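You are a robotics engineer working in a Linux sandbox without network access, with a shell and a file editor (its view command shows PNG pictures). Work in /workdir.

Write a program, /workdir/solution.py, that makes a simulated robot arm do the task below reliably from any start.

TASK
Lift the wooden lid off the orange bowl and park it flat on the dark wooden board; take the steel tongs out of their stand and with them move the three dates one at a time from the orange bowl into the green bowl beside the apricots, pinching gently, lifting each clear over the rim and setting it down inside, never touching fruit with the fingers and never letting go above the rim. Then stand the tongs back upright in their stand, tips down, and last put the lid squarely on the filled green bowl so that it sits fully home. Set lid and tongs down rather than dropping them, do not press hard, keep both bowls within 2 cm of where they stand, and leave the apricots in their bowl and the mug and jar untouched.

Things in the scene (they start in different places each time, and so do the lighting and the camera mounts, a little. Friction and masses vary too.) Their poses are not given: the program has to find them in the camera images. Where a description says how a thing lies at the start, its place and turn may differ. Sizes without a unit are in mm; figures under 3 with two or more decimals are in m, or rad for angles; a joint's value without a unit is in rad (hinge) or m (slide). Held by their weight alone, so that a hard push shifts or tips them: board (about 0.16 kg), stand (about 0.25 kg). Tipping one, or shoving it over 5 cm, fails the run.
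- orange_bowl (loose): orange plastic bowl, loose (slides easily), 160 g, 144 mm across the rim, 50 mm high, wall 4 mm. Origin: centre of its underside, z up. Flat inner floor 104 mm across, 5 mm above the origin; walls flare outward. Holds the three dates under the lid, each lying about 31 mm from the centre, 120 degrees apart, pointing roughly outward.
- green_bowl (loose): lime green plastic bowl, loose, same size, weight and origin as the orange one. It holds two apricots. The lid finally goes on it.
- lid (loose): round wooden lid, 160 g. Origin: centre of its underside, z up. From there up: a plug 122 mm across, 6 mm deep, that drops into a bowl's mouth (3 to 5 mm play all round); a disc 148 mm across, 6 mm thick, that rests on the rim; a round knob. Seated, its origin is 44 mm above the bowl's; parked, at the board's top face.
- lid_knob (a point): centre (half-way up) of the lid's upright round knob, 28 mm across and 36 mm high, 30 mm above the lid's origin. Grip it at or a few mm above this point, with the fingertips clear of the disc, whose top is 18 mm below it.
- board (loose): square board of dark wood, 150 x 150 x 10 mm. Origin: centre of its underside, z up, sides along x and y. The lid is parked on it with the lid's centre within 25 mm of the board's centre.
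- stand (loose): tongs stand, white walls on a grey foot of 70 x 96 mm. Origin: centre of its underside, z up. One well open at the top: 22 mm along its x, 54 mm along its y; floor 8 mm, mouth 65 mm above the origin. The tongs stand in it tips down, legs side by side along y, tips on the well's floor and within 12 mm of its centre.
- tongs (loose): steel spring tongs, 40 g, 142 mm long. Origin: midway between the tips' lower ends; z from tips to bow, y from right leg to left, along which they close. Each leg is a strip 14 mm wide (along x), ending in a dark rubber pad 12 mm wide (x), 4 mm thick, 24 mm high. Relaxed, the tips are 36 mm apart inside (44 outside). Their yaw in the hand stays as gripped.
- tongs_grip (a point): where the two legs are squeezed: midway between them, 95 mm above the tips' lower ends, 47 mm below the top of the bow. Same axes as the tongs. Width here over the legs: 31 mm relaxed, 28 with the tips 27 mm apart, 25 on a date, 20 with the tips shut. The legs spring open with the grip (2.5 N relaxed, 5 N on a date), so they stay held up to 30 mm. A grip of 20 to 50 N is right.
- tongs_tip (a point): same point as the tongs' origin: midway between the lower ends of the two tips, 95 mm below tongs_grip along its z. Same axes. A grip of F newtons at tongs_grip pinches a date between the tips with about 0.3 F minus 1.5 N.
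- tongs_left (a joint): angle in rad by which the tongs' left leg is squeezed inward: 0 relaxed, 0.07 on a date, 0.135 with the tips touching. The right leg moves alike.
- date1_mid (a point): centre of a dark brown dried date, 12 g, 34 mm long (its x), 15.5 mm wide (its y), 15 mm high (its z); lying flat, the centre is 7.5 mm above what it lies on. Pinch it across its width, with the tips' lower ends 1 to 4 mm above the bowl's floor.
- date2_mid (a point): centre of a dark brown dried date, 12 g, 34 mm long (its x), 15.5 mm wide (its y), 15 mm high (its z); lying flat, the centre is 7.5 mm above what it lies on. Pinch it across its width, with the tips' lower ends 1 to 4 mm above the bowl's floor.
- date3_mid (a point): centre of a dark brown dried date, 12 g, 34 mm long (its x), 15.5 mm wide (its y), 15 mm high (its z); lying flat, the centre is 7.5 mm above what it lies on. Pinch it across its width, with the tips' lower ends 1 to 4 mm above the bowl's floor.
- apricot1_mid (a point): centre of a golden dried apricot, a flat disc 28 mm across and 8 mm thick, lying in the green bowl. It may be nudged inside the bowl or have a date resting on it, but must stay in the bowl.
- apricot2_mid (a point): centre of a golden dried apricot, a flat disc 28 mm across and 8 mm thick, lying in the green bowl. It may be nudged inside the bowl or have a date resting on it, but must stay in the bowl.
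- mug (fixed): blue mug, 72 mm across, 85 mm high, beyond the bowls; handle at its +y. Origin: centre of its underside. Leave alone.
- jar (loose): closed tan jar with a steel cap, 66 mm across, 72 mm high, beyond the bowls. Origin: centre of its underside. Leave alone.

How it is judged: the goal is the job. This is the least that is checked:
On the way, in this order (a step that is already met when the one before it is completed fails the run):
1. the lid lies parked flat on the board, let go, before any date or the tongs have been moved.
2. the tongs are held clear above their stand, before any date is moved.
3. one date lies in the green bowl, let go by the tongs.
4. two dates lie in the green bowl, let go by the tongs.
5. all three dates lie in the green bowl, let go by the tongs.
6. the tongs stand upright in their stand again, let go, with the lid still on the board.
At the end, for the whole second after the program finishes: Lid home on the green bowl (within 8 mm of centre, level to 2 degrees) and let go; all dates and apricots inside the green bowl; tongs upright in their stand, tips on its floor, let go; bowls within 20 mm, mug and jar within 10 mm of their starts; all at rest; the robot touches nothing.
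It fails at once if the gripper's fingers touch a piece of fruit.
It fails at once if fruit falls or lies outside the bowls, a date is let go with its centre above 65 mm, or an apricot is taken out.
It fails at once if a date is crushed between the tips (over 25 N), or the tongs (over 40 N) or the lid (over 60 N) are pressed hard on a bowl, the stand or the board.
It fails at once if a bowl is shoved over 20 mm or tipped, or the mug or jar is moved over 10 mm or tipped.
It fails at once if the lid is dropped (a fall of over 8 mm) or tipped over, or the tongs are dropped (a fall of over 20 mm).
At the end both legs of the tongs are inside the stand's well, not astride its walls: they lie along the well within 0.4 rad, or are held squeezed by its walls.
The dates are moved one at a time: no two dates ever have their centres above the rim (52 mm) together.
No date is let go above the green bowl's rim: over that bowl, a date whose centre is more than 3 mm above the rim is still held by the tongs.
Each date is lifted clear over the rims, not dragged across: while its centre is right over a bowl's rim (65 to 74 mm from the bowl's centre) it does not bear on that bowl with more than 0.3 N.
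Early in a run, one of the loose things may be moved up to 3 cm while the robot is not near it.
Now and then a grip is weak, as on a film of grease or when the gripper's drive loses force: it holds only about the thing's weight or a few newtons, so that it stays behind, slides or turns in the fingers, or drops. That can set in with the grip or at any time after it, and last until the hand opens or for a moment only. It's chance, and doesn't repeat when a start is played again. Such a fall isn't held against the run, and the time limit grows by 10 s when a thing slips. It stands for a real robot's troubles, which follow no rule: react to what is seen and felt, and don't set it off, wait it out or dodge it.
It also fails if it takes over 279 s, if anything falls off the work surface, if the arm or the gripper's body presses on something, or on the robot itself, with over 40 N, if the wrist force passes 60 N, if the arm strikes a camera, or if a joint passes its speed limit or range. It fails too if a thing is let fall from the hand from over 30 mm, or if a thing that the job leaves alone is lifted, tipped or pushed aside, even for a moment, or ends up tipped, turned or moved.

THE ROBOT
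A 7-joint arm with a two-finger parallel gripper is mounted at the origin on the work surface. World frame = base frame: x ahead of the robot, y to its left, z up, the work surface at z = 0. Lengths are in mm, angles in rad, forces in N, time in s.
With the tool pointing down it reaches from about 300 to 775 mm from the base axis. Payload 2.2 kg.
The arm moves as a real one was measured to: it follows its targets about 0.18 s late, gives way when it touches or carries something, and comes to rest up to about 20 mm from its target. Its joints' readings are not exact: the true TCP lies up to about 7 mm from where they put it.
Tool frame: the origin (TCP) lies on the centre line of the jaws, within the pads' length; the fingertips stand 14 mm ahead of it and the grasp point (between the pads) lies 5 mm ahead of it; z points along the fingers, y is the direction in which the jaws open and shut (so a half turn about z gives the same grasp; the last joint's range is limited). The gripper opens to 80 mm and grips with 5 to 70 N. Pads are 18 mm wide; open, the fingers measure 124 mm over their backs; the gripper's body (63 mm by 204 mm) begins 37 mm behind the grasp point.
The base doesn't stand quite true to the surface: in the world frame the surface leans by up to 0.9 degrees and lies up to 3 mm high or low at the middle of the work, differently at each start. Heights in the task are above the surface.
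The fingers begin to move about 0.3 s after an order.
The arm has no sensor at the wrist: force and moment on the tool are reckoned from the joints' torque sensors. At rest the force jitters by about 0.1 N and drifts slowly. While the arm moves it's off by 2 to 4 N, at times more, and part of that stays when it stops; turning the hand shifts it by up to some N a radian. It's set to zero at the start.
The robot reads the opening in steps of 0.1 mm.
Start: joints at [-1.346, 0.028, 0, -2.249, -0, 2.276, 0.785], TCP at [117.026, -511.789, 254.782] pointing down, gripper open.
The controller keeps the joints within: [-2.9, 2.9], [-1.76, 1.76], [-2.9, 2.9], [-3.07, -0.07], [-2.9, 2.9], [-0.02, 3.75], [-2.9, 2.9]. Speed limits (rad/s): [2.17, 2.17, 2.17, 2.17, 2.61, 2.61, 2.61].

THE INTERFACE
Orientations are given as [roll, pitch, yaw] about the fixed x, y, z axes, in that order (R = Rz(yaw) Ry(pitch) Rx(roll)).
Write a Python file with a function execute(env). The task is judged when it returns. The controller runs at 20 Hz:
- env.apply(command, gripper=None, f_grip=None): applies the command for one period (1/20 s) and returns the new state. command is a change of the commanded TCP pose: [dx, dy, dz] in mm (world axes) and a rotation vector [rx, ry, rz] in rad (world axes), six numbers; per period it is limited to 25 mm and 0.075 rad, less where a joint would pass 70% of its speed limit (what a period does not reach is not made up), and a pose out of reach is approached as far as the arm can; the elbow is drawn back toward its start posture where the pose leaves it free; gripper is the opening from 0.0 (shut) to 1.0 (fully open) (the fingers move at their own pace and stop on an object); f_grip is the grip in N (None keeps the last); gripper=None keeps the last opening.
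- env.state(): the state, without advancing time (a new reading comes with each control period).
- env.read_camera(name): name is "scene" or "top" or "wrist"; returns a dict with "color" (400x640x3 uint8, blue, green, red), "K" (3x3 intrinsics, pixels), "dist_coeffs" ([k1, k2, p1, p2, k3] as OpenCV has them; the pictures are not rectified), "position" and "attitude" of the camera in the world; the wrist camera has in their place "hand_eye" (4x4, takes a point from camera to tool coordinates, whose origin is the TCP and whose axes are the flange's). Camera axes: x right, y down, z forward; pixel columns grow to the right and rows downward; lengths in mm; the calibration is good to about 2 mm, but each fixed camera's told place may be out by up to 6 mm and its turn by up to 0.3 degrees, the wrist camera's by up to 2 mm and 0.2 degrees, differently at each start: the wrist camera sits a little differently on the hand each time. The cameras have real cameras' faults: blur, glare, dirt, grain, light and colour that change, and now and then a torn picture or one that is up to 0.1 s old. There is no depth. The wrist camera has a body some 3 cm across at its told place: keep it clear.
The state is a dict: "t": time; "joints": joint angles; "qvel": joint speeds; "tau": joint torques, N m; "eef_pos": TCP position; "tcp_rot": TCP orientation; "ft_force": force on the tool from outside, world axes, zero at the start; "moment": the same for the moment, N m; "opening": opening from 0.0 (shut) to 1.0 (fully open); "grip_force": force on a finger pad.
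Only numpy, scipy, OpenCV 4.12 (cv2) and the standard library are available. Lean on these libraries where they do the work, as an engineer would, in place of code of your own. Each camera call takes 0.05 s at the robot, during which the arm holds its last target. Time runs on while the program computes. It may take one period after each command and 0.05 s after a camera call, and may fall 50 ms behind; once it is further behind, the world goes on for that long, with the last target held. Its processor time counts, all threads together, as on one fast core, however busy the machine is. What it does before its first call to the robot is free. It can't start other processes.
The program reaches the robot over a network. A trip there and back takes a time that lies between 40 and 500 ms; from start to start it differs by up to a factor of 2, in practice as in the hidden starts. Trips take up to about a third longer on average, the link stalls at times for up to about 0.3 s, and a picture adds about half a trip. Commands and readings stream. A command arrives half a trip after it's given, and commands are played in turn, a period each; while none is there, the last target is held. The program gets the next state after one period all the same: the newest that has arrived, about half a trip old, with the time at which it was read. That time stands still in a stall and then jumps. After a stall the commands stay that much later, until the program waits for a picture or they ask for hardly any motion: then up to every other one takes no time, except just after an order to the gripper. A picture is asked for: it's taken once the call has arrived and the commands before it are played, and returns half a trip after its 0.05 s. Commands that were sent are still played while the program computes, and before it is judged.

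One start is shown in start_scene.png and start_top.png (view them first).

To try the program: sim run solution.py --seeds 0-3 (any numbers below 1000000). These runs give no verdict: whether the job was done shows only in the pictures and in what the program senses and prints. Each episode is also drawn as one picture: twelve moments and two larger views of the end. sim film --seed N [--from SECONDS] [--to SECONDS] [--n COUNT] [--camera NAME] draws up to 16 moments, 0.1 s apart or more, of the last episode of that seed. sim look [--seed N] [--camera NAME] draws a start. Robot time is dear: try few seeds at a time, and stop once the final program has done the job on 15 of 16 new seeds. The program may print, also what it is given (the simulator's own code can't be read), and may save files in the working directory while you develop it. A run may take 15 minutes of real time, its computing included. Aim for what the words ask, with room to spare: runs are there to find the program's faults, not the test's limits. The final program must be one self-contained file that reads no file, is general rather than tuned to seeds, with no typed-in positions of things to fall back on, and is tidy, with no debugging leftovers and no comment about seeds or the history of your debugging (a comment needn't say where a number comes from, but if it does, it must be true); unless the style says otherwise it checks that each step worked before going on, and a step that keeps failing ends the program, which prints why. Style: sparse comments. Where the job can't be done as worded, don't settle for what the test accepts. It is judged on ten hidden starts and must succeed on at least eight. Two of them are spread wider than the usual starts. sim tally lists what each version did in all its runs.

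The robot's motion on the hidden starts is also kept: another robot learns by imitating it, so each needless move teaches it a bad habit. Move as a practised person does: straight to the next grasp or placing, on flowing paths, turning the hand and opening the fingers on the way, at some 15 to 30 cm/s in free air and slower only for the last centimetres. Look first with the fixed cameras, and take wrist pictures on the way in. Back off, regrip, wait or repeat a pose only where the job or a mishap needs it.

View /workdir/start_scene.png

View /workdir/start_top.png

```bash
cd /workdir; ls -la; sim --help; sim run --help; sim film --help; sim look --help; nproc; python3 -V
```

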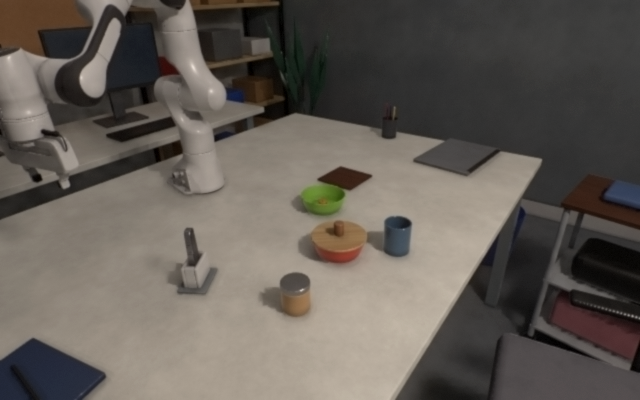

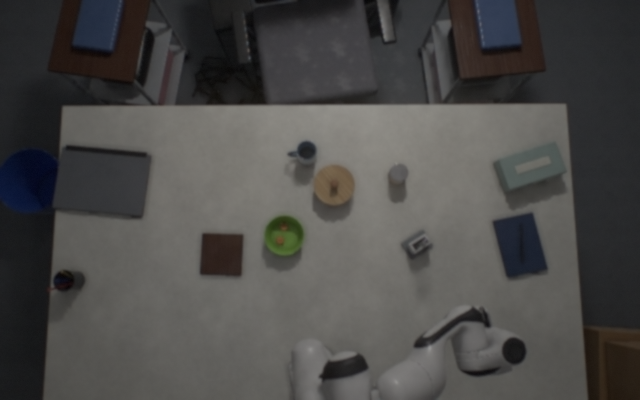

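```text
total 504
drwxr-xr-x  3 agent agent   4096 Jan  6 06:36 .
drwxr-xr-x 23 root  root    4096 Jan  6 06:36 ..
drwxr-xr-x  2 agent agent   4096 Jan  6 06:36 pics
-rw-r--r--  1 agent agent 281142 Jan  1  1970 start_scene.png
-rw-r--r--  1 agent agent 219528 Jan  1  1970 start_top.png
usage: sim [-h] {run,look,film,tally} ...

positional arguments:
  {run,look,film,tally}

options:
  -h, --help            show this help message and exit
usage: sim run [-h] [--seeds SEEDS] [--film] program

positional arguments:
  program

options:
  -h, --help     show this help message and exit
  --seeds SEEDS
  --film
usage: sim film [-h] [--seed SEED] [--from START] [--to STOP] [--n N]
                [--camera CAMERA]

options:
  -h, --help       show this help message and exit
  --seed SEED
  --from START
  --to STOP
  --n N
  --camera CAMERA
usage: sim look [-h] [--seed SEED] [--camera CAMERA]

options:
  -h, --help       show this help message and exit
  --seed SEED
  --camera CAMERA
4
Python 3.13.15
```

```bash
cd /workdir; mkdir -p d; cat > p0.py <<'E'
import numpy as np, cv2, pickle, time, os
def execute(env):
    s=env.state(); print(s)
    out={'s':s}
    for n in ['top','scene','wrist']:
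        c=env.read_camera(n); out[n]=c
        print(n,{k:v for k,v in c.items() if k!='color'}, env.state()['t'])
    i=0
    while os.path.exists(f'd/start{i}.pkl'): i+=1
    pickle.dump(out,open(f'd/start{i}.pkl','wb'))
E
time sim run p0.py --seeds 0-11 | cut -c1-1500 | head -120; ls d pics; python3 -c "import cv2,scipy,matplotlib"
```

```text
seed 0: ran (1.79 s)
  peaks (forces smoothed over 0.04 s; joint_speed as a share of its limit): {'wrist_N': 0.05, 'joint_speed': 0.0}
  printed:
    {'t': 0.0, 'joints': array([-1.34610328e+00,  3.16288044e-02,  1.06731107e-04, -2.24900184e+00,
           -3.93668735e-09,  2.27632279e+00,  7.85406654e-01]), 'qvel': array([-0.00200692, -0.00129602, -0.00163394, -0.00037558,  0.00081115,
            0.00319473,  0.00040665]), 'tau': array([-5.11915924e-02, -2.96947477e+01, -1.15078087e-02,  2.13555810e+01,
            4.76608779e-01,  2.42505609e+00,  5.21622316e-02]), 'eef_pos': array([ 116.93578788, -511.38438333,  252.57367672]), 'tcp_rot': array([-3.14158932,  0.00430785, -1.34600624]), 'ft_force': array([0., 0., 0.]), 'moment': array([-0.00202664, -0.0013109 , -0.00304838]), 'grip_force': 0.0, 'opening': 1.0006211180124223}
    top {'K': array([[535.51,   0.  , 319.5 ],
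           [  0.  , 535.51, 199.5 ],
           [  0.  ,   0.  ,   1.  ]]), 'dist_coeffs': array([0., 0., 0., 0., 0.]), 'position': array([ 288.72171221,  -45.04486447, 1952.77509058]), 'attitude': array([-2.99472759,  0.00794551, -1.57811966])} 0.1167
    scene {'K': array([[402.88888889,   0.        , 317.27777778],
           [  0.        , 402.88888889, 195.72222222],
           [  0.        ,   0.        ,   1.        ]]), 'dist_coeffs': array([-0.0021,  0.    ,  0.    ,  0.    ,  0.    ]), 'position': array([1125.92269766, -832.49859209,  638.46125418]), 'attitude': array([-2.06175079, -0.00598735,  0.61835521])} 0.2667
    wrist {'K': array([[389.89,   0.  , 322.25],
           [  0.  , 389.47, 198.93],
           [  0.  ,   0.  ,   1.  ]]), 'dist_coeffs': array([-5.504e-02,  6.295e-02, -9.800e-04,  9.000e-05, -2.065e-02]), 'hand_eye': array([[ 6.98993234e-04, -9.39689739e-01, -3.42027347e-01,
             7.39667461e+01],
           [ 9.99999739e-01,  5.93954013e-04,  4.11840051e-04,
            -9.59595392e-01],
           [-1.83853355e-04, -3.42027546e-01,  9.39689909e-01,
            -7.86103222e+01],
           [ 0.00000000e+00,  0.00000000e+00,  0.00000000e+00,
             1.00000000e+00]])} 0.45
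seed 1: ran (1.66 s)
  peaks (forces smoothed over 0.04 s; joint_speed as a share of its limit): {'wrist_N': 0.05, 'joint_speed': 0.0}
  printed:
    {'t': 0.0, 'joints': array([-1.34609895e+00,  3.16356922e-02,  1.00748074e-04, -2.24900454e+00,
            1.15186540e-06,  2.27633221e+00,  7.85398312e-01]), 'qvel': array([-0.00171773, -0.00018121,  0.00186942,  0.00132631,  0.00112872,
            0.00196843,  0.00086944]), 'tau': array([  0.36490768, -29.82642578,   0.3925176 ,  21.29438727,
             0.47372661,   2.41501254,   0.05210778]), 'eef_pos': array([ 116.93511533, -511.38486832,  252.56971777]), 'tcp_rot': array([-3.1415886 ,  0.00430802, -1.34600029]), 'ft_force': array([0., 0., 0.]), 'moment': array([ 0.00300817, -0.00688256,  0.00203628]), 'grip_force': 0.0, 'opening': 1.0006211180124223}
    top {'K': array([[535.51,   0.  , 319.5 ],
           [  0.  , 535.51, 199.5 ],
           [  0.  ,   0.  ,   1.  ]]), 'dist_coeffs': array([0., 0., 0., 0., 0.]), 'position': array([ 295.2209502 ,  -16.54644787, 1974.46563393]), 'attitude': array([-3.00180668,  0.00441654, -1.59082821])} 0.1
    scene {'K': array([[402.88888889,   0.        , 317.27777778],
           [  0.        , 402.88888889, 195.72222222],
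           [  0.        ,   0.        ,   1.        ]]), 'dist_coeffs': array([-0.0021,  0.    ,  0.    ,  0.    ,  0.    ]), 'position': array([1136.00261207, -848.06041096,  597.68314864]), 'attitude': array([-2.02604369,  0.00255284,  0.60816356])} 0.2167
    wrist {'K': array([[389.89,   0.  , 322.25],
           [  0.  , 389.47, 198.93],
           [  0.  ,   0.  ,   1.  ]]), 'dist_coeffs': array([-5.504e-02,  6.295e-02, -9.800e-04,  9.000e-05, -2.065e-02]), 'hand_eye': array([[ 6.98993234e-04, -9.39689739e-01, -3.42027347e-01,
             7.39668769e+01],
           [ 9.99999739e-01,  5.93954013e-04,  4.11840051e-04,
            -9.59641871e-01],
           [-1.83853355e-04, -3.42027546e-01,  9.39689909e-01,
            -7.86115749e+01],
           [ 0.00000000e+00,  0.00000000e+00,  0.00000000e+00,
             1.00000000e+00]])} 0.3333
seed 2: ran (1.84 s)
  peaks (forces smoothed over 0.04 s; joint_speed as a share of its limit): {'wrist_N': 0.08, 'joint_speed': 0.0}
  printed:
    {'t': 0.0, 'joints': array([-1.34609363e+00,  3.16322890e-02,  1.03478642e-04, -2.24900264e+00,
           -3.46506951e-06,  2.27633790e+00,  7.85401120e-01]), 'qvel': array([ 0.00123183,  0.0011749 ,  0.00136144, -0.00042355,  0.00122399,
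            0.00013557,  0.00027061]), 'tau': array([ -0.14950155, -29.66364391,  -0.11114833,  21.36940538,
             0.47943976,   2.42787268,   0.04722847]), 'eef_pos': array([ 116.93927717, -511.38616582,  252.57281796]), 'tcp_rot': array([-3.14159203,  0.00429703, -1.34599206]), 'ft_force': array([0., 0., 0.]), 'moment': array([ 0.0007576 ,  0.00395244, -0.00215265]), 'grip_force': 0.0, 'opening': 1.0006211180124223}
    top {'K': array([[535.51,   0.  , 319.5 ],
           [  0.  , 535.51, 199.5 ],
           [  0.  ,   0.  ,   1.  ]]), 'dist_coeffs': array([0., 0., 0., 0., 0.]), 'position': array([ 276.9205706 ,  -21.77876357, 1975.30709482]), 'attitude': array([-2.98785248, -0.00705167, -1.5563322 ])} 0.225
    scene {'K': array([[402.88888889,   0.        , 317.27777778],
           [  0.        , 402.88888889, 195.72222222],
           [  0.        ,   0.        ,   1.        ]]), 'dist_coeffs': array([-0.0021,  0.    ,  0.    ,  0.    ,  0.    ]), 'position': array([1143.40732177, -827.48407737,  621.05027298]), 'attitude': array([-2.05948222,  0.01434587,  0.62326767])} 0.3667
    wrist {'K': array([[389.89,   0.  , 322.25],
           [  0.  , 389.47, 198.93],
           [  0.  ,   0.  ,   1.  ]]), 'dist_coeffs': array([-5.504e-02,  6.295e-02, -9.800e-04,  9.000e-05, -2.065e-02]), 'hand_eye': array([[ 6.98993234e-04, -9.39689739e-01, -3.42027347e-01,
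             7.39654332e+01],
           [ 9.99999739e-01,  5.93954013e-04,  4.11840051e-04,
            -9.58860143e-01],
           [-1.83853355e-04, -3.42027546e-01,  9.39689909e-01,
            -7.86135725e+01],
           [ 0.00000000e+00,  0.00000000e+00,  0.00000000e+00,
             1.00000000e+00]])} 0.5167
seed 3: ran (1.64 s)
  peaks (forces smoothed over 0.04 s; joint_speed as a share of its limit): {'wrist_N': 0.09, 'joint_speed': 0.0}
  printed:
    {'t': 0.0, 'joints': array([-1.34609695e+00,  3.16326815e-02,  9.92942252e-05, -2.24900307e+00,
            6.88521150e-06,  2.27632938e+00,  7.85402559e-01]), 'qvel': array([ 1.78268220e-04,  8.86195181e-04, -6.23666199e-04, -1.20401672e-03,
           -2.04816694e-04, -7.80236285e-04,  7.92583141e-05]), 'tau': array([ -0.44757707, -29.85112409,  -0.40268438,  21.27250619,
             0.47902667,   2.41576867,   0.05348061]), 'eef_pos': array([ 116.93600026, -511.38491165,  252.57168657]), 'tcp_rot': array([-3.14158431,  0.00430637, -1.34600771]), 'ft_force': array([0., 0., 0.]), 'moment': array([-0.00200207, -0.00278324, -0.00425606]), 'grip_force': 0.0, 'opening': 1.0006211180124223}
    top {'K': array([[535.51,   0.  , 319.5 ],
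           [  0.  , 535.51, 199.5 ],
           [  0.  ,   0.  ,   1.  ]]), 'dist_coeffs': array([0., 0., 0., 0., 0.]), 'position': array([ 265.76316994,  -26.53924118, 1970.9987977 ]), 'attitude': array([-2.99540678,  0.00590035, -1.54749833])} 0.0917
    scene {'K': array([[402.88888889,   0.        , 317.27777778],
           [  0.        , 402.88888889, 195.72222222],
           [  0.        ,   0.        ,   1.        ]]), 'dist_coeffs': array([-0.0021,  0.    ,  0.    ,  0.    ,  0.    ]), 'position': array([1134.89264126, -839.14649142,  632.56633319]), 'attitude': array([-2.07211724, -0.00938018,  0.62498176])} 0.2083
    wrist {'K': array([[389.89,   0.  , 322.25],
           [  0.  , 389.47, 198.93],
           [  0.  ,   0.  ,   1.  ]]), 'dist_coeffs': array([-5.504e-02,  6.295e-02, -9.800e-04,  9.000e-05, -2.065e-02]), 'hand_eye': array([[ 6.98993234e-04, -9.39689739e-01, -3.42027347e-01,
             7.39662568e+01],
           [ 9.99999739e-01,  5.93954013e-04,  4.11840051e-04,
            -9.59331152e-01],
           [-1.83853355e-04, -3.42027546e-01,  9.39689909e-01,
            -7.86110949e+01],
           [ 0.00000000e+00,  0.00000000e+00,  0.00000000e+00,
             1.00000000e+00]])} 0.325
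seed 4: ran (1.69 s, 0.05 s of it while the program computed)
  peaks (forces smoothed over 0.04 s; joint_speed as a share of its limit): {'wrist_N': 0.06, 'joint_speed': 0.0}
  printed:
    {'t': 0.0, 'joints': array([-1.34609830e+00,  3.16360961e-02,  1.02201249e-04, -2.24899755e+00,
            2.04477533e-06,  2.27632831e+00,  7.85393325e-01]), 'qvel': array([-0.00062538, -0.00139348, -0.00093514, -0.0002429 ,  0.00044338,
           -0.00064458,  0.00037526]), 'tau': array([  0.27674356, -29.89233755,   0.29987313,  21.26326657,
             0.46864013,   2.41534242,   0.04625528]), 'eef_pos': array([ 116.93670961, -511.38647237,  252.57218908]), 'tcp_rot': array([-3.14158785,  0.00430533, -1.34599378]), 'ft_force': array([0., 0., 0.]), 'moment': array([ 0.00790527, -0.0056779 ,  0.00848936]), 'grip_force': 0.0, 'opening': 1.0006211180124223}
    top {'K': array([[535.51,   0.  , 319.5 ],
           [  0.  , 535.51, 199.5 ],
           [  0.  ,   0.  ,   1.  ]]), 'dist_coeffs': array([0., 0., 0., 0., 0.]), 'position': array([ 289.18818152,  -26.04004546, 1980.03620064]), 'attitude': array([-2.9968977 ,  0.00502628, -1.55893699])} 0.1
    scene {'K': array([[402.88888889,   0.        , 317.27777778],
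           [  0.        , 402.88888889, 195.72222222],
           [  0.        ,   0.        ,   1.        ]]), 'dist_coeffs': array([-0.0021,  0.    ,  0.    ,  0.    ,  0.    ]), 'position': array([1147.40842869, -809.67260031,  629.24634959]), 'attitude': array([-2.04253089,  0.02003084,  0.63599304])} 0.2083
    wrist {'K': array([[389.89,   0.  , 322.25],
           [  0.  , 389.47, 198.93],
           [  0.  ,   0.  ,   1.  ]]), 'dist_coeffs': array([-5.504e-02,  6.295e-02, -9.800e-04,  9.000e-05, -2.065e-02]), 'hand_eye': array([[ 6.98993234e-04, -9.39689739e-01, -3.42027347e-01,
             7.39674661e+01],
           [ 9.99999739e-01,  5.93954013e-04,  4.11840051e-04,
            -9.59944884e-01],
           [-1.83853355e-04, -3.42027546e-01,  9.39689909e-01,
            -7.86115423e+01],
           [ 0.00000000e+00,  0.00000000e+00,  0.00000000e+00,
             1.00000000e+00]])} 0.3167
seed 5: ran (1.91 s)
  peaks (forces smoothed over 0.04 s; joint_speed as a share of its limit): {'wrist_N': 0.05, 'joint_speed': 0.0}
  printed:
    {'t': 0.0, 'joints': array([-1.34609743e+00,  3.16270002e-02,  1.01065474e-04, -2.24900953e+00,
            2.86846151e-06,  2.27632643e+00,  7.85392024e-01]), 'qvel': array([-0.00096612, -0.00208172,  0.00062704, -0.00059621,  0.00101733,
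d:
start0.pkl
start1.pkl
start10.pkl
start2.pkl
start3.pkl
start4.pkl
start5.pkl
start6.pkl
start7.pkl
start8.pkl
start9.pkl

pics:

real	1m4.020s
user	0m0.078s
sys	0m0.044s
Traceback (most recent call last):
  File "<string>", line 1, in <module>
    import cv2,scipy,matplotlib
ModuleNotFoundError: No module named 'matplotlib'
```

```bash
cd /workdir; cat > u.py <<'E'
import numpy as np, cv2, pickle
def grid(ims,n):
    ims=list(ims)
    while len(ims)%n: ims.append(np.zeros_like(ims[0]))
    return np.vstack([np.hstack(ims[i:i+n]) for i in range(0,len(ims),n)])
E
python3 -c "
from u import *
D=[pickle.load(open(f'd/start{i}.pkl','rb')) for i in range(11)]
cv2.imwrite('a.png',grid([cv2.resize(d['top']['color'][90:340,130:510],None,fx=1.6,fy=1.6,interpolation=cv2.INTER_CUBIC) for d in D],3))
cv2.imwrite('b.png',grid([d['scene']['color'] for d in D],3))
cv2.imwrite('c.png',grid([d['wrist']['color'] for d in D[:4]],2))
"; ls d pics; sim tally
```

View /workdir/a.png

View /workdir/b.png

View /workdir/c.png

```text
d:
start0.pkl
start1.pkl
start10.pkl
start11.pkl
start2.pkl
start3.pkl
start4.pkl
start5.pkl
start6.pkl
start7.pkl
start8.pkl
start9.pkl

pics:
version 1, p0.py: 12 runs, on seeds 0-11; peak wrist force 0 N, highest fall 0 mm, largest shift of a thing to be left alone 0 mm
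The program as it stands hasn't run.
```

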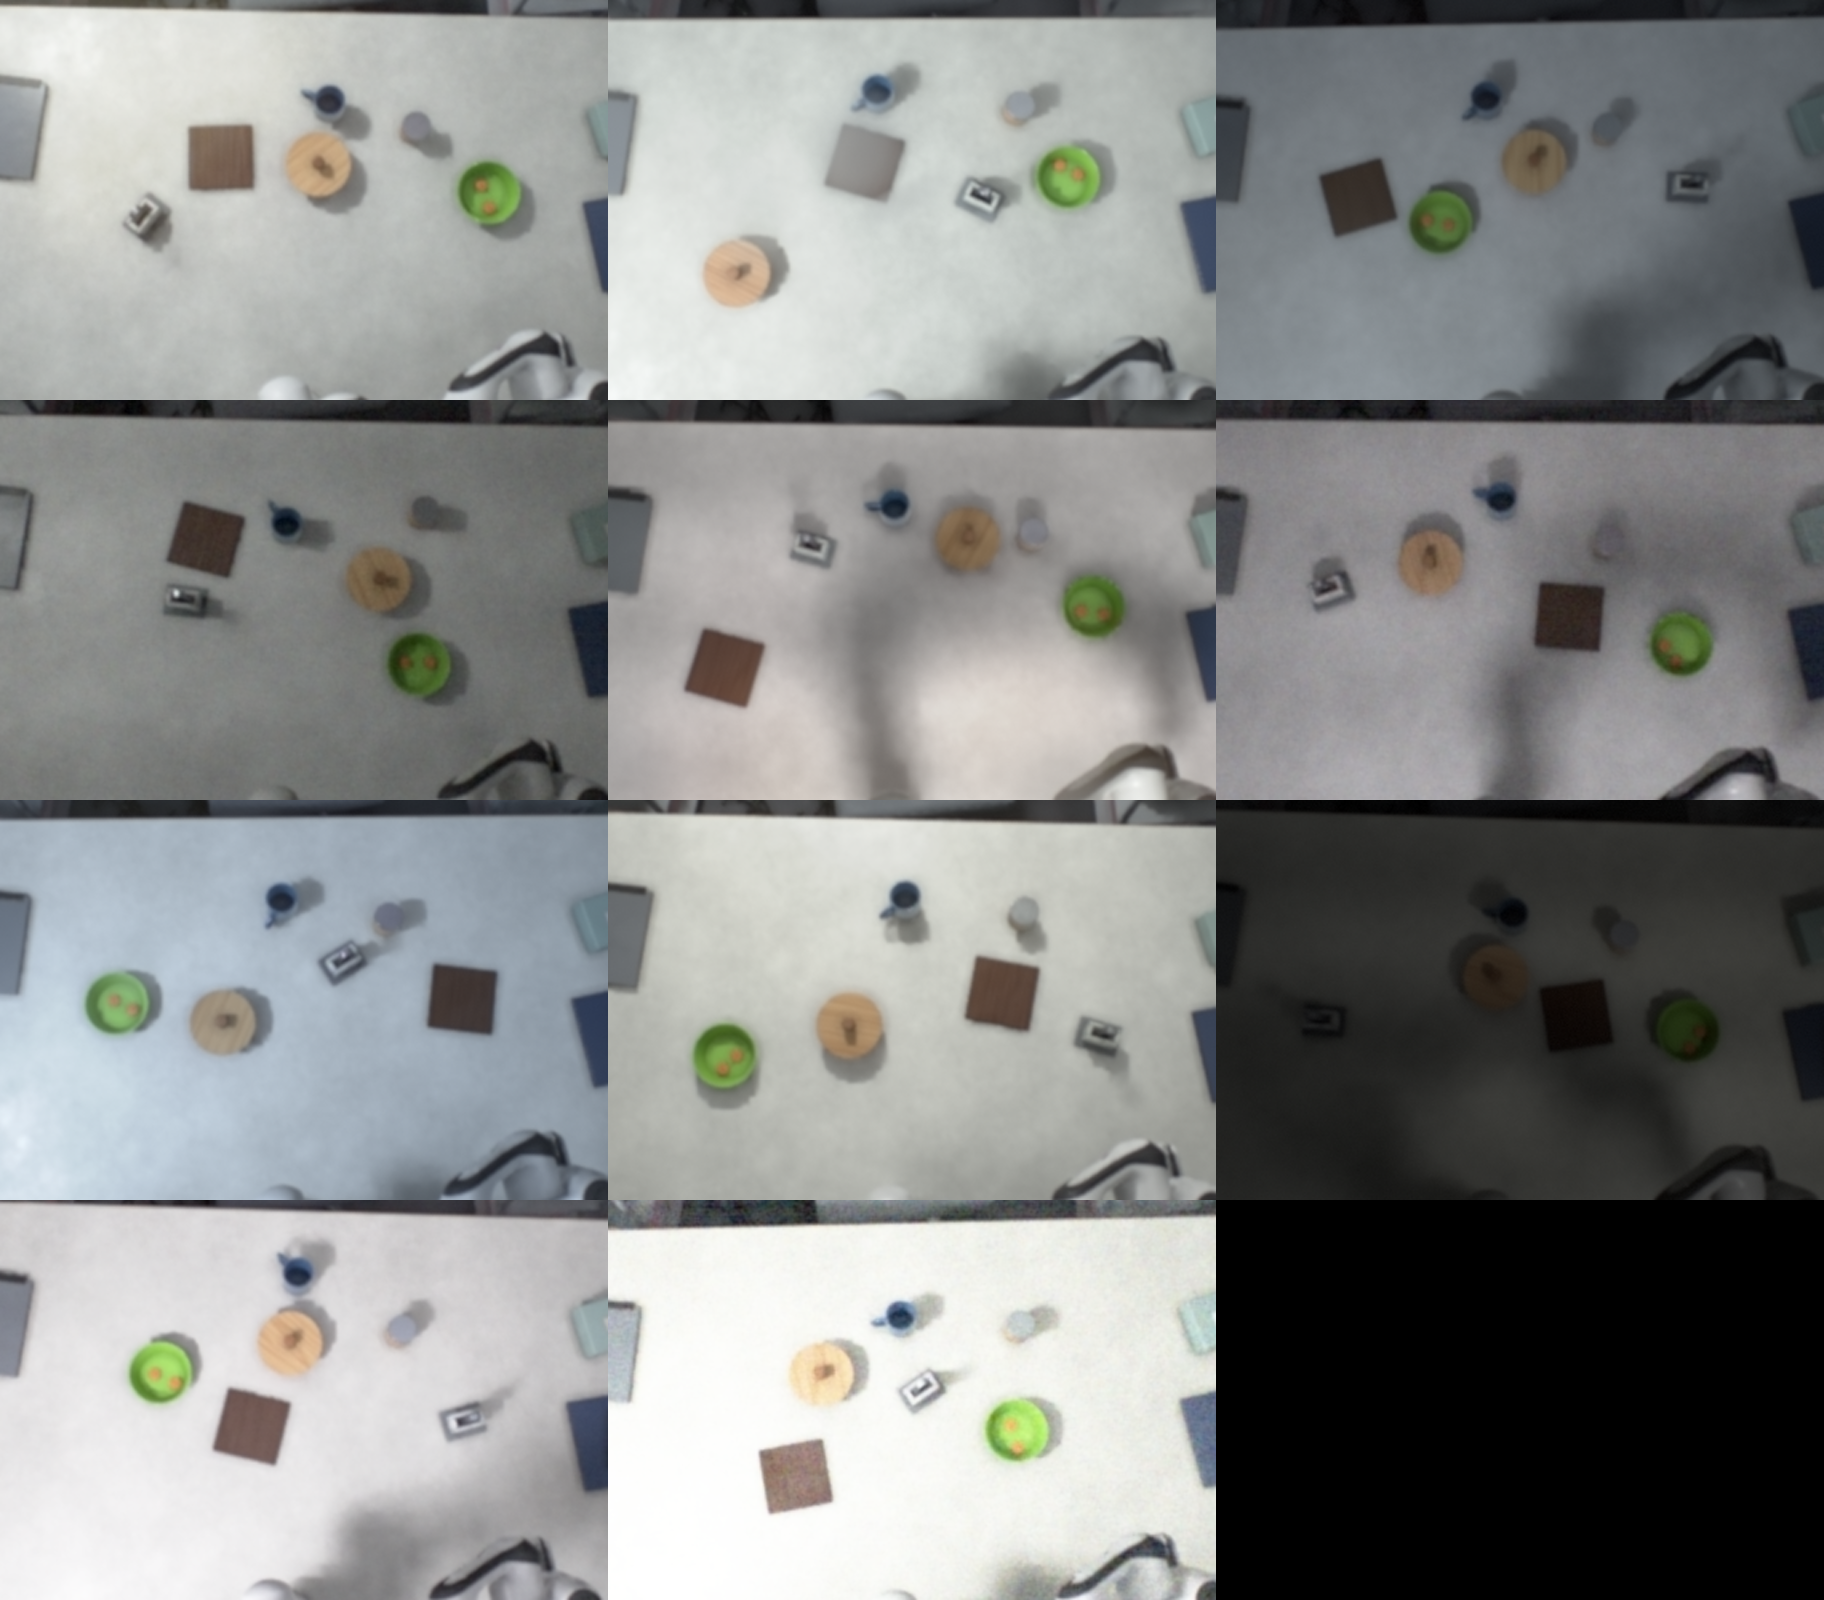

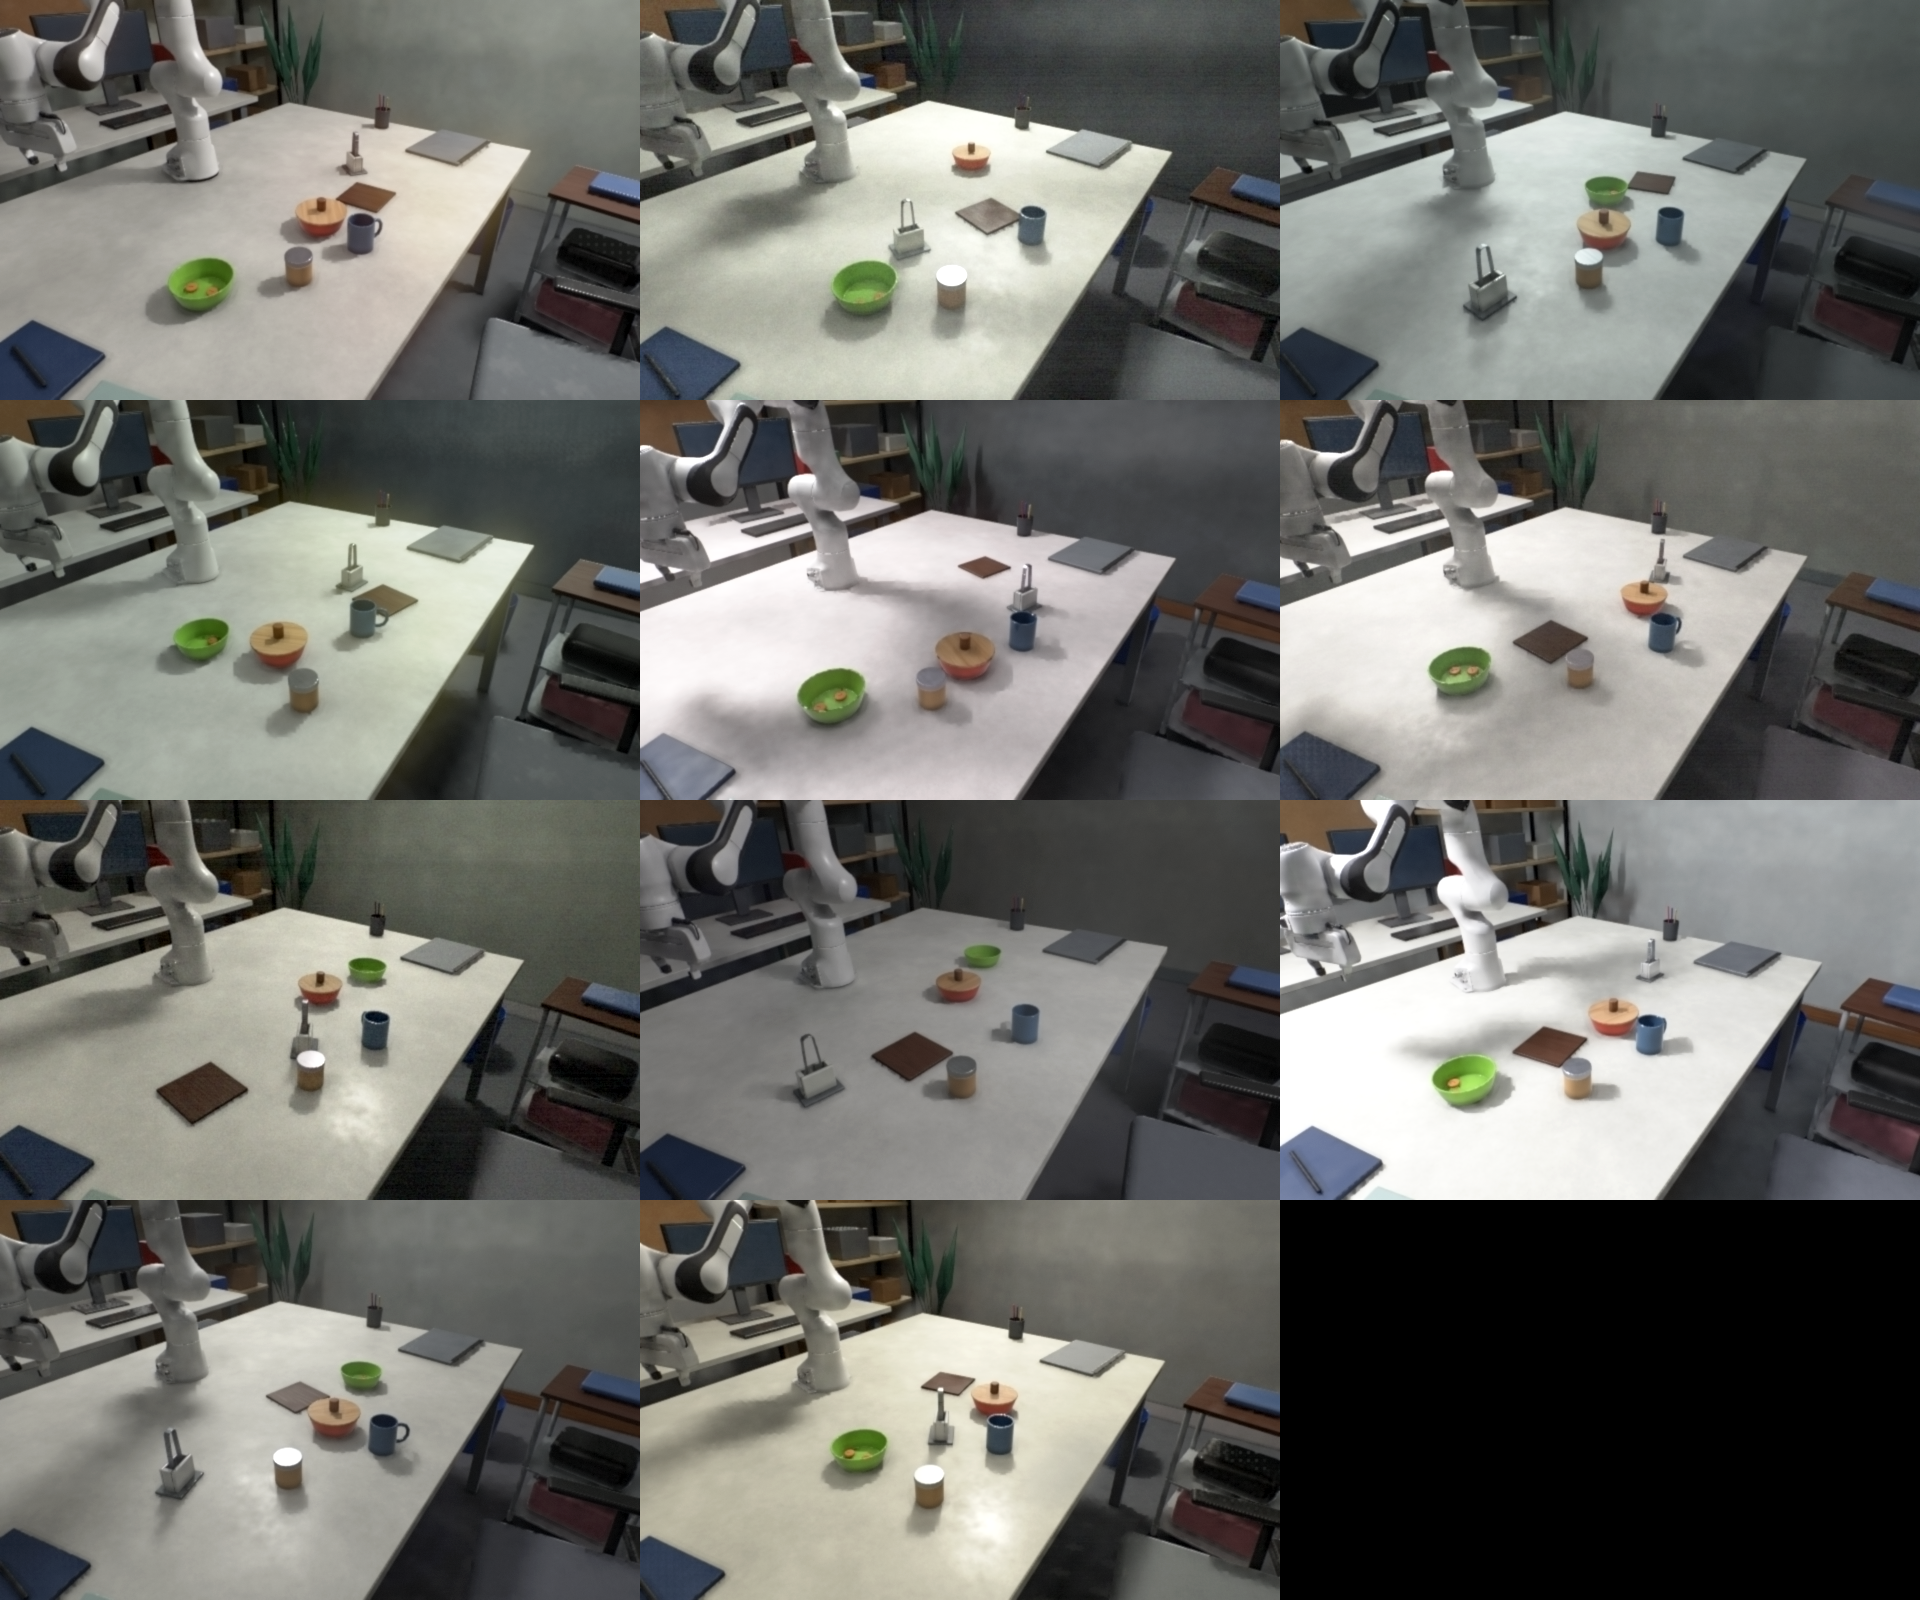

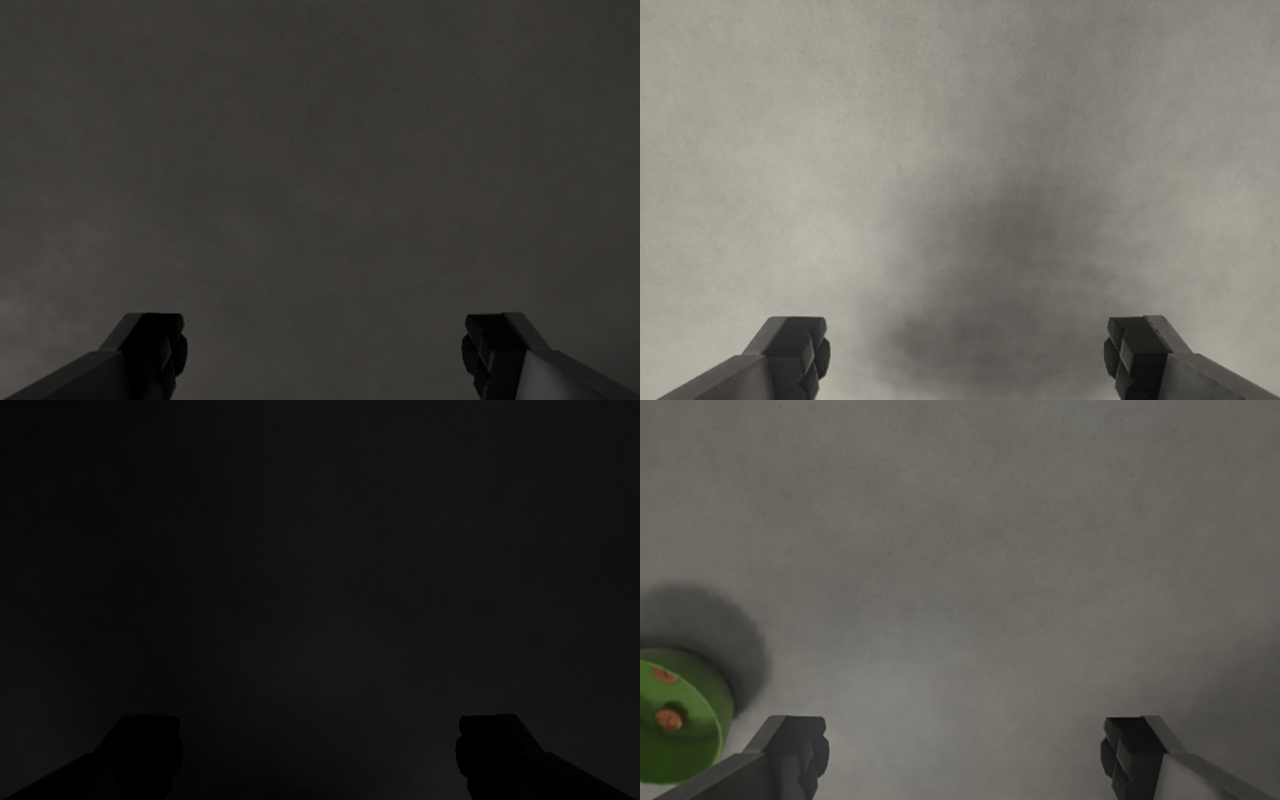

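```bash
cd /workdir; cat > vis.py <<'E'
import cv2
import numpy as np
from scipy.spatial.transform import Rotation as Rot

def rot2(a):
    return np.array([[np.cos(a), -np.sin(a)], [np.sin(a), np.cos(a)]])

class View:
    def __init__(self, shot, state=None):
        self.img = shot["color"].astype(np.float32)
        self.K, self.dist = np.array(shot["K"], float), np.array(shot["dist_coeffs"], float)
        if "hand_eye" in shot:
            he = np.array(shot["hand_eye"])
            self.tcp, self.tool = np.array(state["eef_pos"]), Rot.from_euler("xyz", state["tcp_rot"]).as_matrix()
            self.R, self.p = self.tool @ he[:3, :3], self.tcp + self.tool @ he[:3, 3]
        else:
            self.R, self.p = Rot.from_euler("xyz", shot["attitude"]).as_matrix(), np.array(shot["position"])
    def project(self, pts):
        c = (np.asarray(pts, float) - self.p) @ self.R
        z = np.maximum(c[..., 2], 1.0)
        x, y = c[..., 0] / z, c[..., 1] / z
        k1, k2, p1, p2, k3 = self.dist
        r = np.minimum(x * x + y * y, 1.3)
        g = 1 + r * (k1 + r * (k2 + r * k3))
        u = x * g + 2 * p1 * x * y + p2 * (r + 2 * x * x)
        v = y * g + 2 * p2 * x * y + p1 * (r + 2 * y * y)
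        return np.stack([self.K[0, 0] * u + self.K[0, 2], self.K[1, 1] * v + self.K[1, 2]], -1)
    def plan(self, x0, y0, nx, ny, step, z):
        gx, gy = np.meshgrid(x0 + step * np.arange(nx), y0 + step * np.arange(ny), indexing="ij")
        uv = self.project(np.stack([gx, gy, np.full(gx.shape, z)], -1)).astype(np.float32)
        return cv2.remap(self.img, uv, None, cv2.INTER_LINEAR, borderMode=cv2.BORDER_REPLICATE)
E
python3 -c "
from u import *
from vis import *
D=[pickle.load(open(f'd/start{i}.pkl','rb')) for i in range(12)]
o=[]
for d in D:
    v=View(d['top']); p=v.plan(100,-660,240,440,3,30)
    s=cv2.resize(p,None,fx=.25,fy=.25,interpolation=cv2.INTER_AREA).astype(np.uint8)
    bg=cv2.resize(cv2.medianBlur(s,29).astype(np.float32),p.shape[1::-1])
    o.append(np.clip(p/bg*170,0,255)[::-1,::-1].astype(np.uint8))
cv2.imwrite('a.png',cv2.resize(grid(o,3),None,fx=1.4,fy=1.4,interpolation=cv2.INTER_CUBIC))
"
```

View /workdir/a.png

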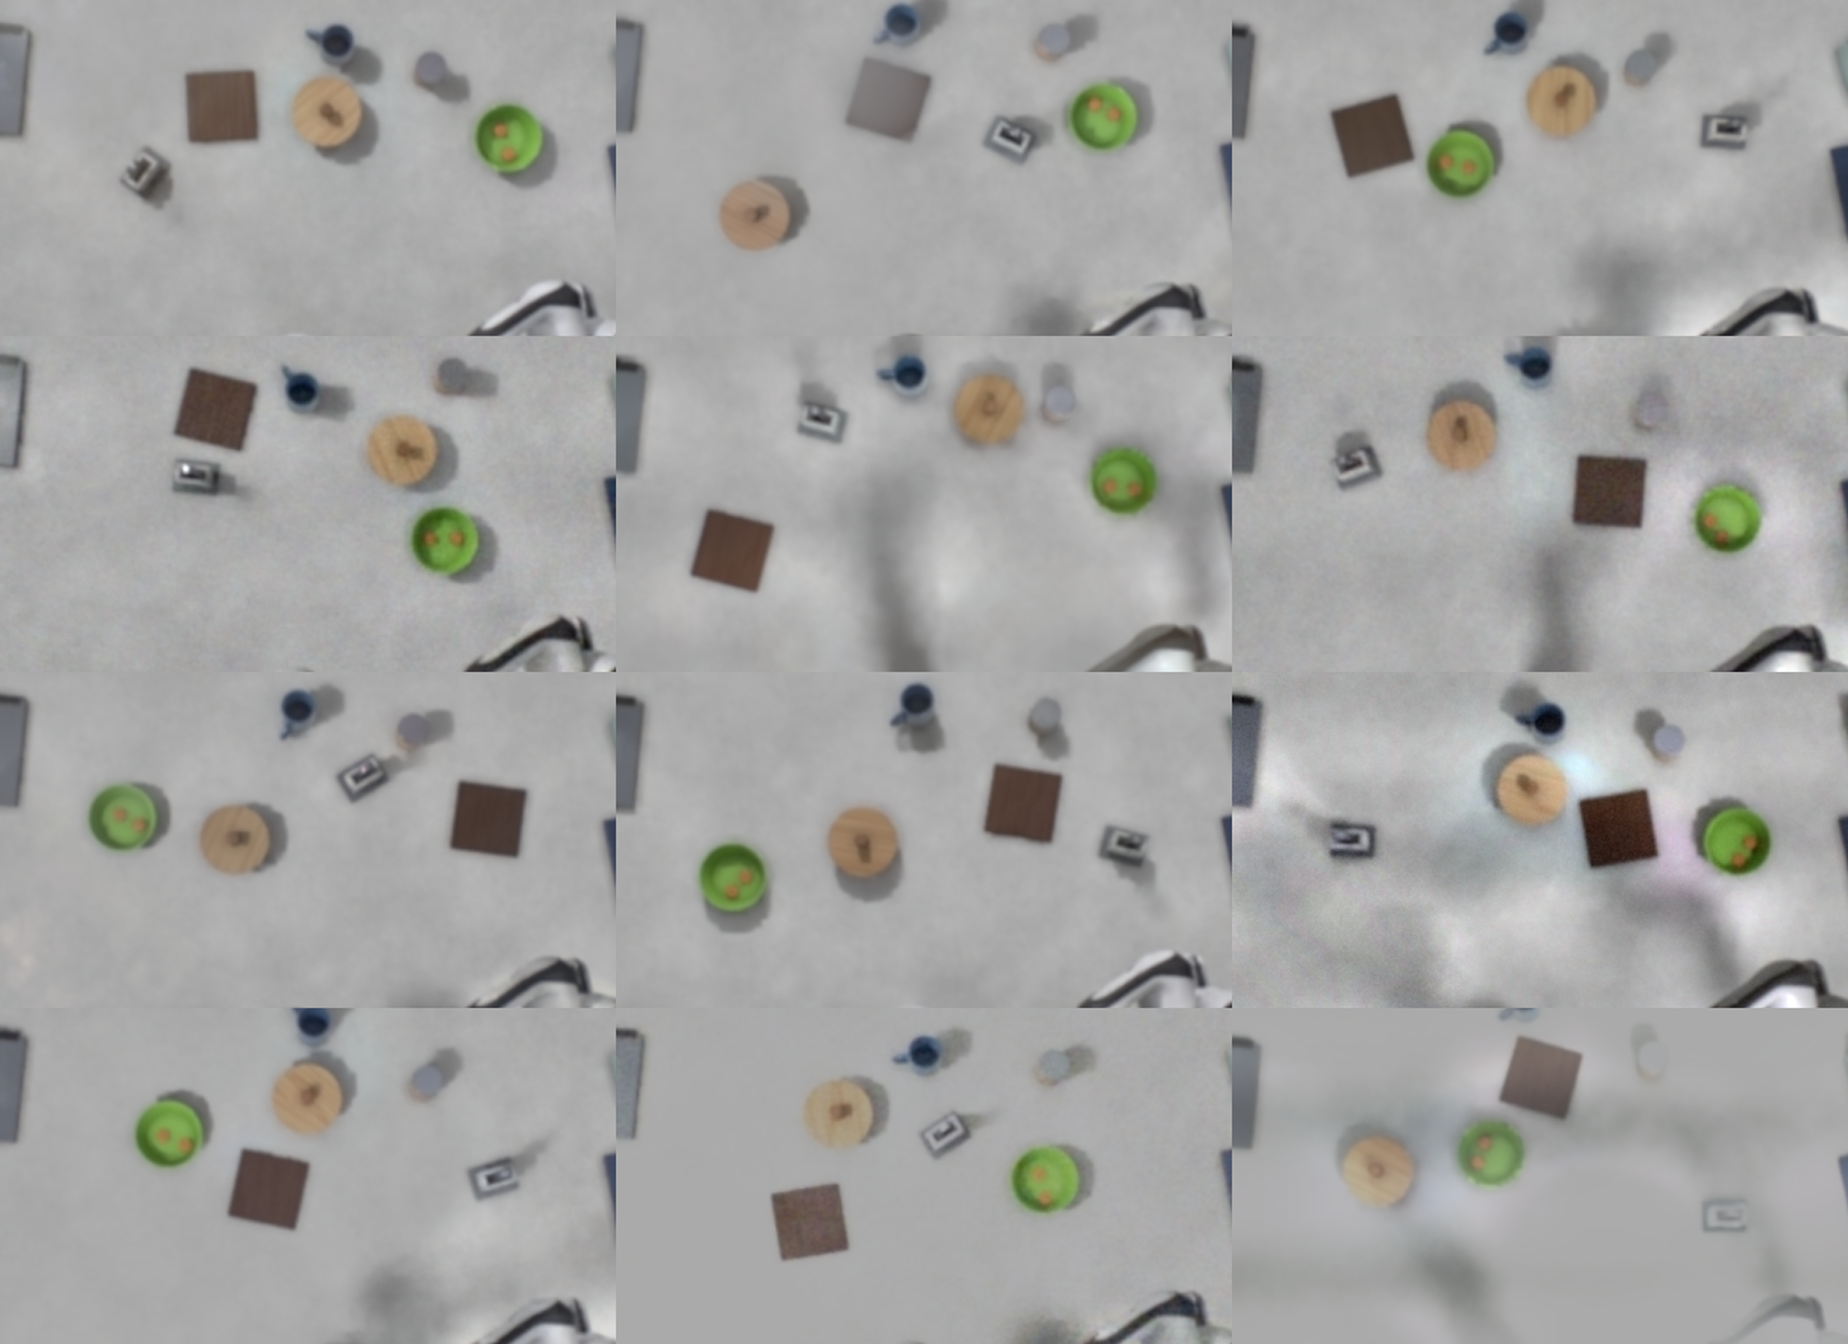

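```bash
cd /workdir; cat >> vis.py <<'E'

def survey(view):
    step, x0, y0, nx, ny, z = 4.0, 60.0, -760.0, 210, 380, 45.0
    img = view.plan(x0, y0, nx, ny, step, z)
    small = cv2.resize(img, None, fx=0.25, fy=0.25, interpolation=cv2.INTER_AREA).astype(np.uint8)
    img = img / (cv2.resize(cv2.medianBlur(small, 27).astype(np.float32), (ny, nx)) + 1)
    b, g, r = cv2.split(img)
    grey = (b + g + r) / 3
    gx, gy = np.meshgrid(x0 + step * np.arange(nx), y0 + step * np.arange(ny), indexing="ij")
    reach = np.hypot(gx, gy)
    free = (reach > 300) & (reach < 790) & (np.abs(np.arctan2(gy, gx)) < 1.2)
    kx, ky = np.meshgrid(*[step * np.arange(-26, 27)] * 2, indexing="ij")
    def mean(a, m):
        return cv2.filter2D(a, -1, (m / m.sum()).astype(np.float32))
    def disc(a, radius):
        d = np.hypot(kx, ky)
        return mean(a, d < radius) - mean(a, (d > radius) & (d < radius + 16))
    def take(score, height, keep_out, where):
        i = np.unravel_index(np.argmax(np.where(where, score, -9)), score.shape)
        at = np.array([gx[i], gy[i], z])
        free[np.hypot(gx - at[0], gy - at[1]) < keep_out] = False
        return (view.p + (at - view.p) * (view.p[2] - height) / (view.p[2] - z))[:2], i, score[i]
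    def turned(a, yaw, back=False):
        m = cv2.getRotationMatrix2D((ny / 2, nx / 2), np.degrees(yaw), 1); 
        return m
    out = {}
    out["green"] = take(disc(g - (r + b) / 2 - np.abs(r-b)*0.25, 70), 45, 100, free)
    def sides(yaw, hx, hy):
        u, v = kx * np.cos(yaw) + ky * np.sin(yaw), ky * np.cos(yaw) - kx * np.sin(yaw)
        for a, c, h, w in ((u, v, hx, hy), (-u, v, hx, hy), (v, u, hy, hx), (-v, u, hy, hx)):
            k = (a - h) * np.exp(-((a - h) / 7) ** 2) * (np.abs(c) < w)
            k = np.maximum(k,0)/np.maximum(k,0).sum() - np.minimum(k,0)/np.minimum(k,0).sum()
            yield cv2.filter2D(grey, -1, k.astype(np.float32))
    yaws = np.arange(9) * np.pi / 18
    sc = np.array([np.min(list(sides(a, 74, 74)), 0) for a in yaws])
    out["board"] = take(sc.max(0), 10, 100, free); out["board"] += (yaws[sc.argmax(0)[out["board"][1]]],)
    out["lid"] = take(disc(r - b, 74), 56, 105, free)
    out["mug"] = take(disc((b - r)/(grey+.3), 38), 60, 70, (reach<950)&(gx>400)&(np.abs(gy)<450))
    yaws = np.arange(12) * np.pi / 12
    sc = []
    for a in yaws:
        u, v = kx * np.cos(a) + ky * np.sin(a), ky * np.cos(a) - kx * np.sin(a)
        d = np.maximum(np.abs(u) - 11, np.abs(v) - 27)
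        wall = mean(grey, (d > 1) & (d < 7))
        sc.append(np.minimum(wall - mean(grey, d < -2), wall - mean(grey, (d > 10) & (d < 18))))
    sc = np.array(sc)
    out["stand"] = take(sc.max(0), 65, 80, free); out["stand"] += (yaws[sc.argmax(0)[out["stand"][1]]],)
    out["next"] = take(sc.max(0), 65, 80, free)
    return out
E
cat > t1.py <<'E'
from u import *
from vis import *
import time
D=[pickle.load(open(f'd/start{i}.pkl','rb')) for i in range(12)]
o=[]
for d in D:
    v=View(d['top']); t=time.process_time(); s=survey(v); t=time.process_time()-t
    print(round(t,2),{k:(x[0].round().tolist(),round(float(x[2]),2),*np.round(x[3:],2).tolist()) for k,x in s.items()})
E
python3 t1.py
```

```text
2.58 {'green': ([520.0, -432.0], 0.16), 'board': ([594.0, 184.0], 0.3, 0.0), 'lid': ([574.0, -40.0], 0.24), 'mug': ([720.0, -64.0], 0.09), 'stand': ([177.0, -432.0], 0.09, 0.52), 'next': ([446.0, 348.0], 0.08)}
1.76 {'green': ([564.0, -384.0], 0.16), 'board': ([610.0, 78.0], 0.14, 1.22), 'lid': ([356.0, 358.0], 0.19), 'mug': ([768.0, 43.0], 0.13), 'stand': ([518.0, -187.0], 0.19, 2.62), 'next': ([157.0, -365.0], 0.03)}
1.7 {'green': ([468.0, 168.0], 0.14), 'board': ([528.0, 363.0], 0.34, 0.35), 'lid': ([598.0, -44.0], 0.26), 'mug': ([748.0, 59.0], 0.13), 'stand': ([537.0, -396.0], 0.14, 0.0), 'next': ([601.0, 293.0], 0.04)}
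2.14 {'green': ([380.0, -292.0], 0.16), 'board': ([663.0, 200.0], 0.36, 1.4), 'lid': ([570.0, -199.0], 0.27), 'mug': ([697.0, 12.0], 0.2), 'stand': ([517.0, 241.0], 0.14, 0.0), 'next': ([316.0, -661.0], 0.04)}
2.36 {'green': ([508.0, -424.0], 0.14), 'board': ([361.0, 412.0], 0.34, 1.4), 'lid': ([658.0, -139.0], 0.24), 'mug': ([737.0, 32.0], 0.19), 'stand': ([632.0, 217.0], 0.14, 2.88), 'next': ([193.0, -487.0], 0.05)}
2.03 {'green': ([428.0, -400.0], 0.17), 'board': ([487.0, -150.0], 0.33, 0.0), 'lid': ([602.0, 167.0], 0.24), 'mug': ([753.0, 12.0], 0.16), 'stand': ([534.0, 391.0], 0.13, 0.52), 'next': ([546.0, -226.0], 0.04)}
1.86 {'green': ([504.0, 392.0], 0.12), 'board': ([504.0, -390.0], 0.4, 1.4), 'lid': ([455.0, 155.0], 0.2), 'mug': ([736.0, 16.0], 0.13), 'stand': ([593.0, -119.0], 0.16, 0.52), 'next': ([577.0, -321.0], 0.04)}
1.86 {'green': ([376.0, 404.0], 0.14), 'board': ([537.0, -215.0], 0.37, 1.4), 'lid': ([451.0, 127.0], 0.23), 'mug': ([748.0, 12.0], 0.1), 'stand': ([181.0, -420.0], 0.08, 0.52), 'next': ([462.0, -428.0], 0.06)}
1.72 {'green': ([456.0, -420.0], 0.16), 'board': ([483.0, -171.0], 0.39, 0.17), 'lid': ([563.0, 16.0], 0.31), 'mug': ([709.0, -16.0], 0.13), 'stand': ([458.0, 396.0], 0.26, 0.0), 'next': ([197.0, -499.0], 0.06)}
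1.71 {'green': ([548.0, 292.0], 0.16), 'board': ([430.0, 82.0], 0.37, 1.4), 'lid': ([622.0, -0.0], 0.24), 'mug': ([784.0, -16.0], 0.18), 'stand': ([451.0, -392.0], 0.18, 0.26), 'next': ([506.0, 138.0], 0.04)}
1.72 {'green': ([448.0, -260.0], 0.15), 'board': ([361.0, 244.0], 0.32, 0.17), 'lid': ([586.0, 179.0], 0.18), 'mug': ([717.0, -4.0], 0.19), 'stand': ([545.0, -44.0], 0.18, 0.52), 'next': ([316.0, -661.0], 0.03)}
1.7 {'green': ([504.0, 104.0], 0.11), 'board': ([675.0, -4.0], 0.22, 1.22), 'lid': ([467.0, 342.0], 0.2), 'mug': ([840.0, 32.0], 0.1), 'stand': ([371.0, -396.0], 0.09, 0.0), 'next': ([779.0, 71.0], 0.03)}
```

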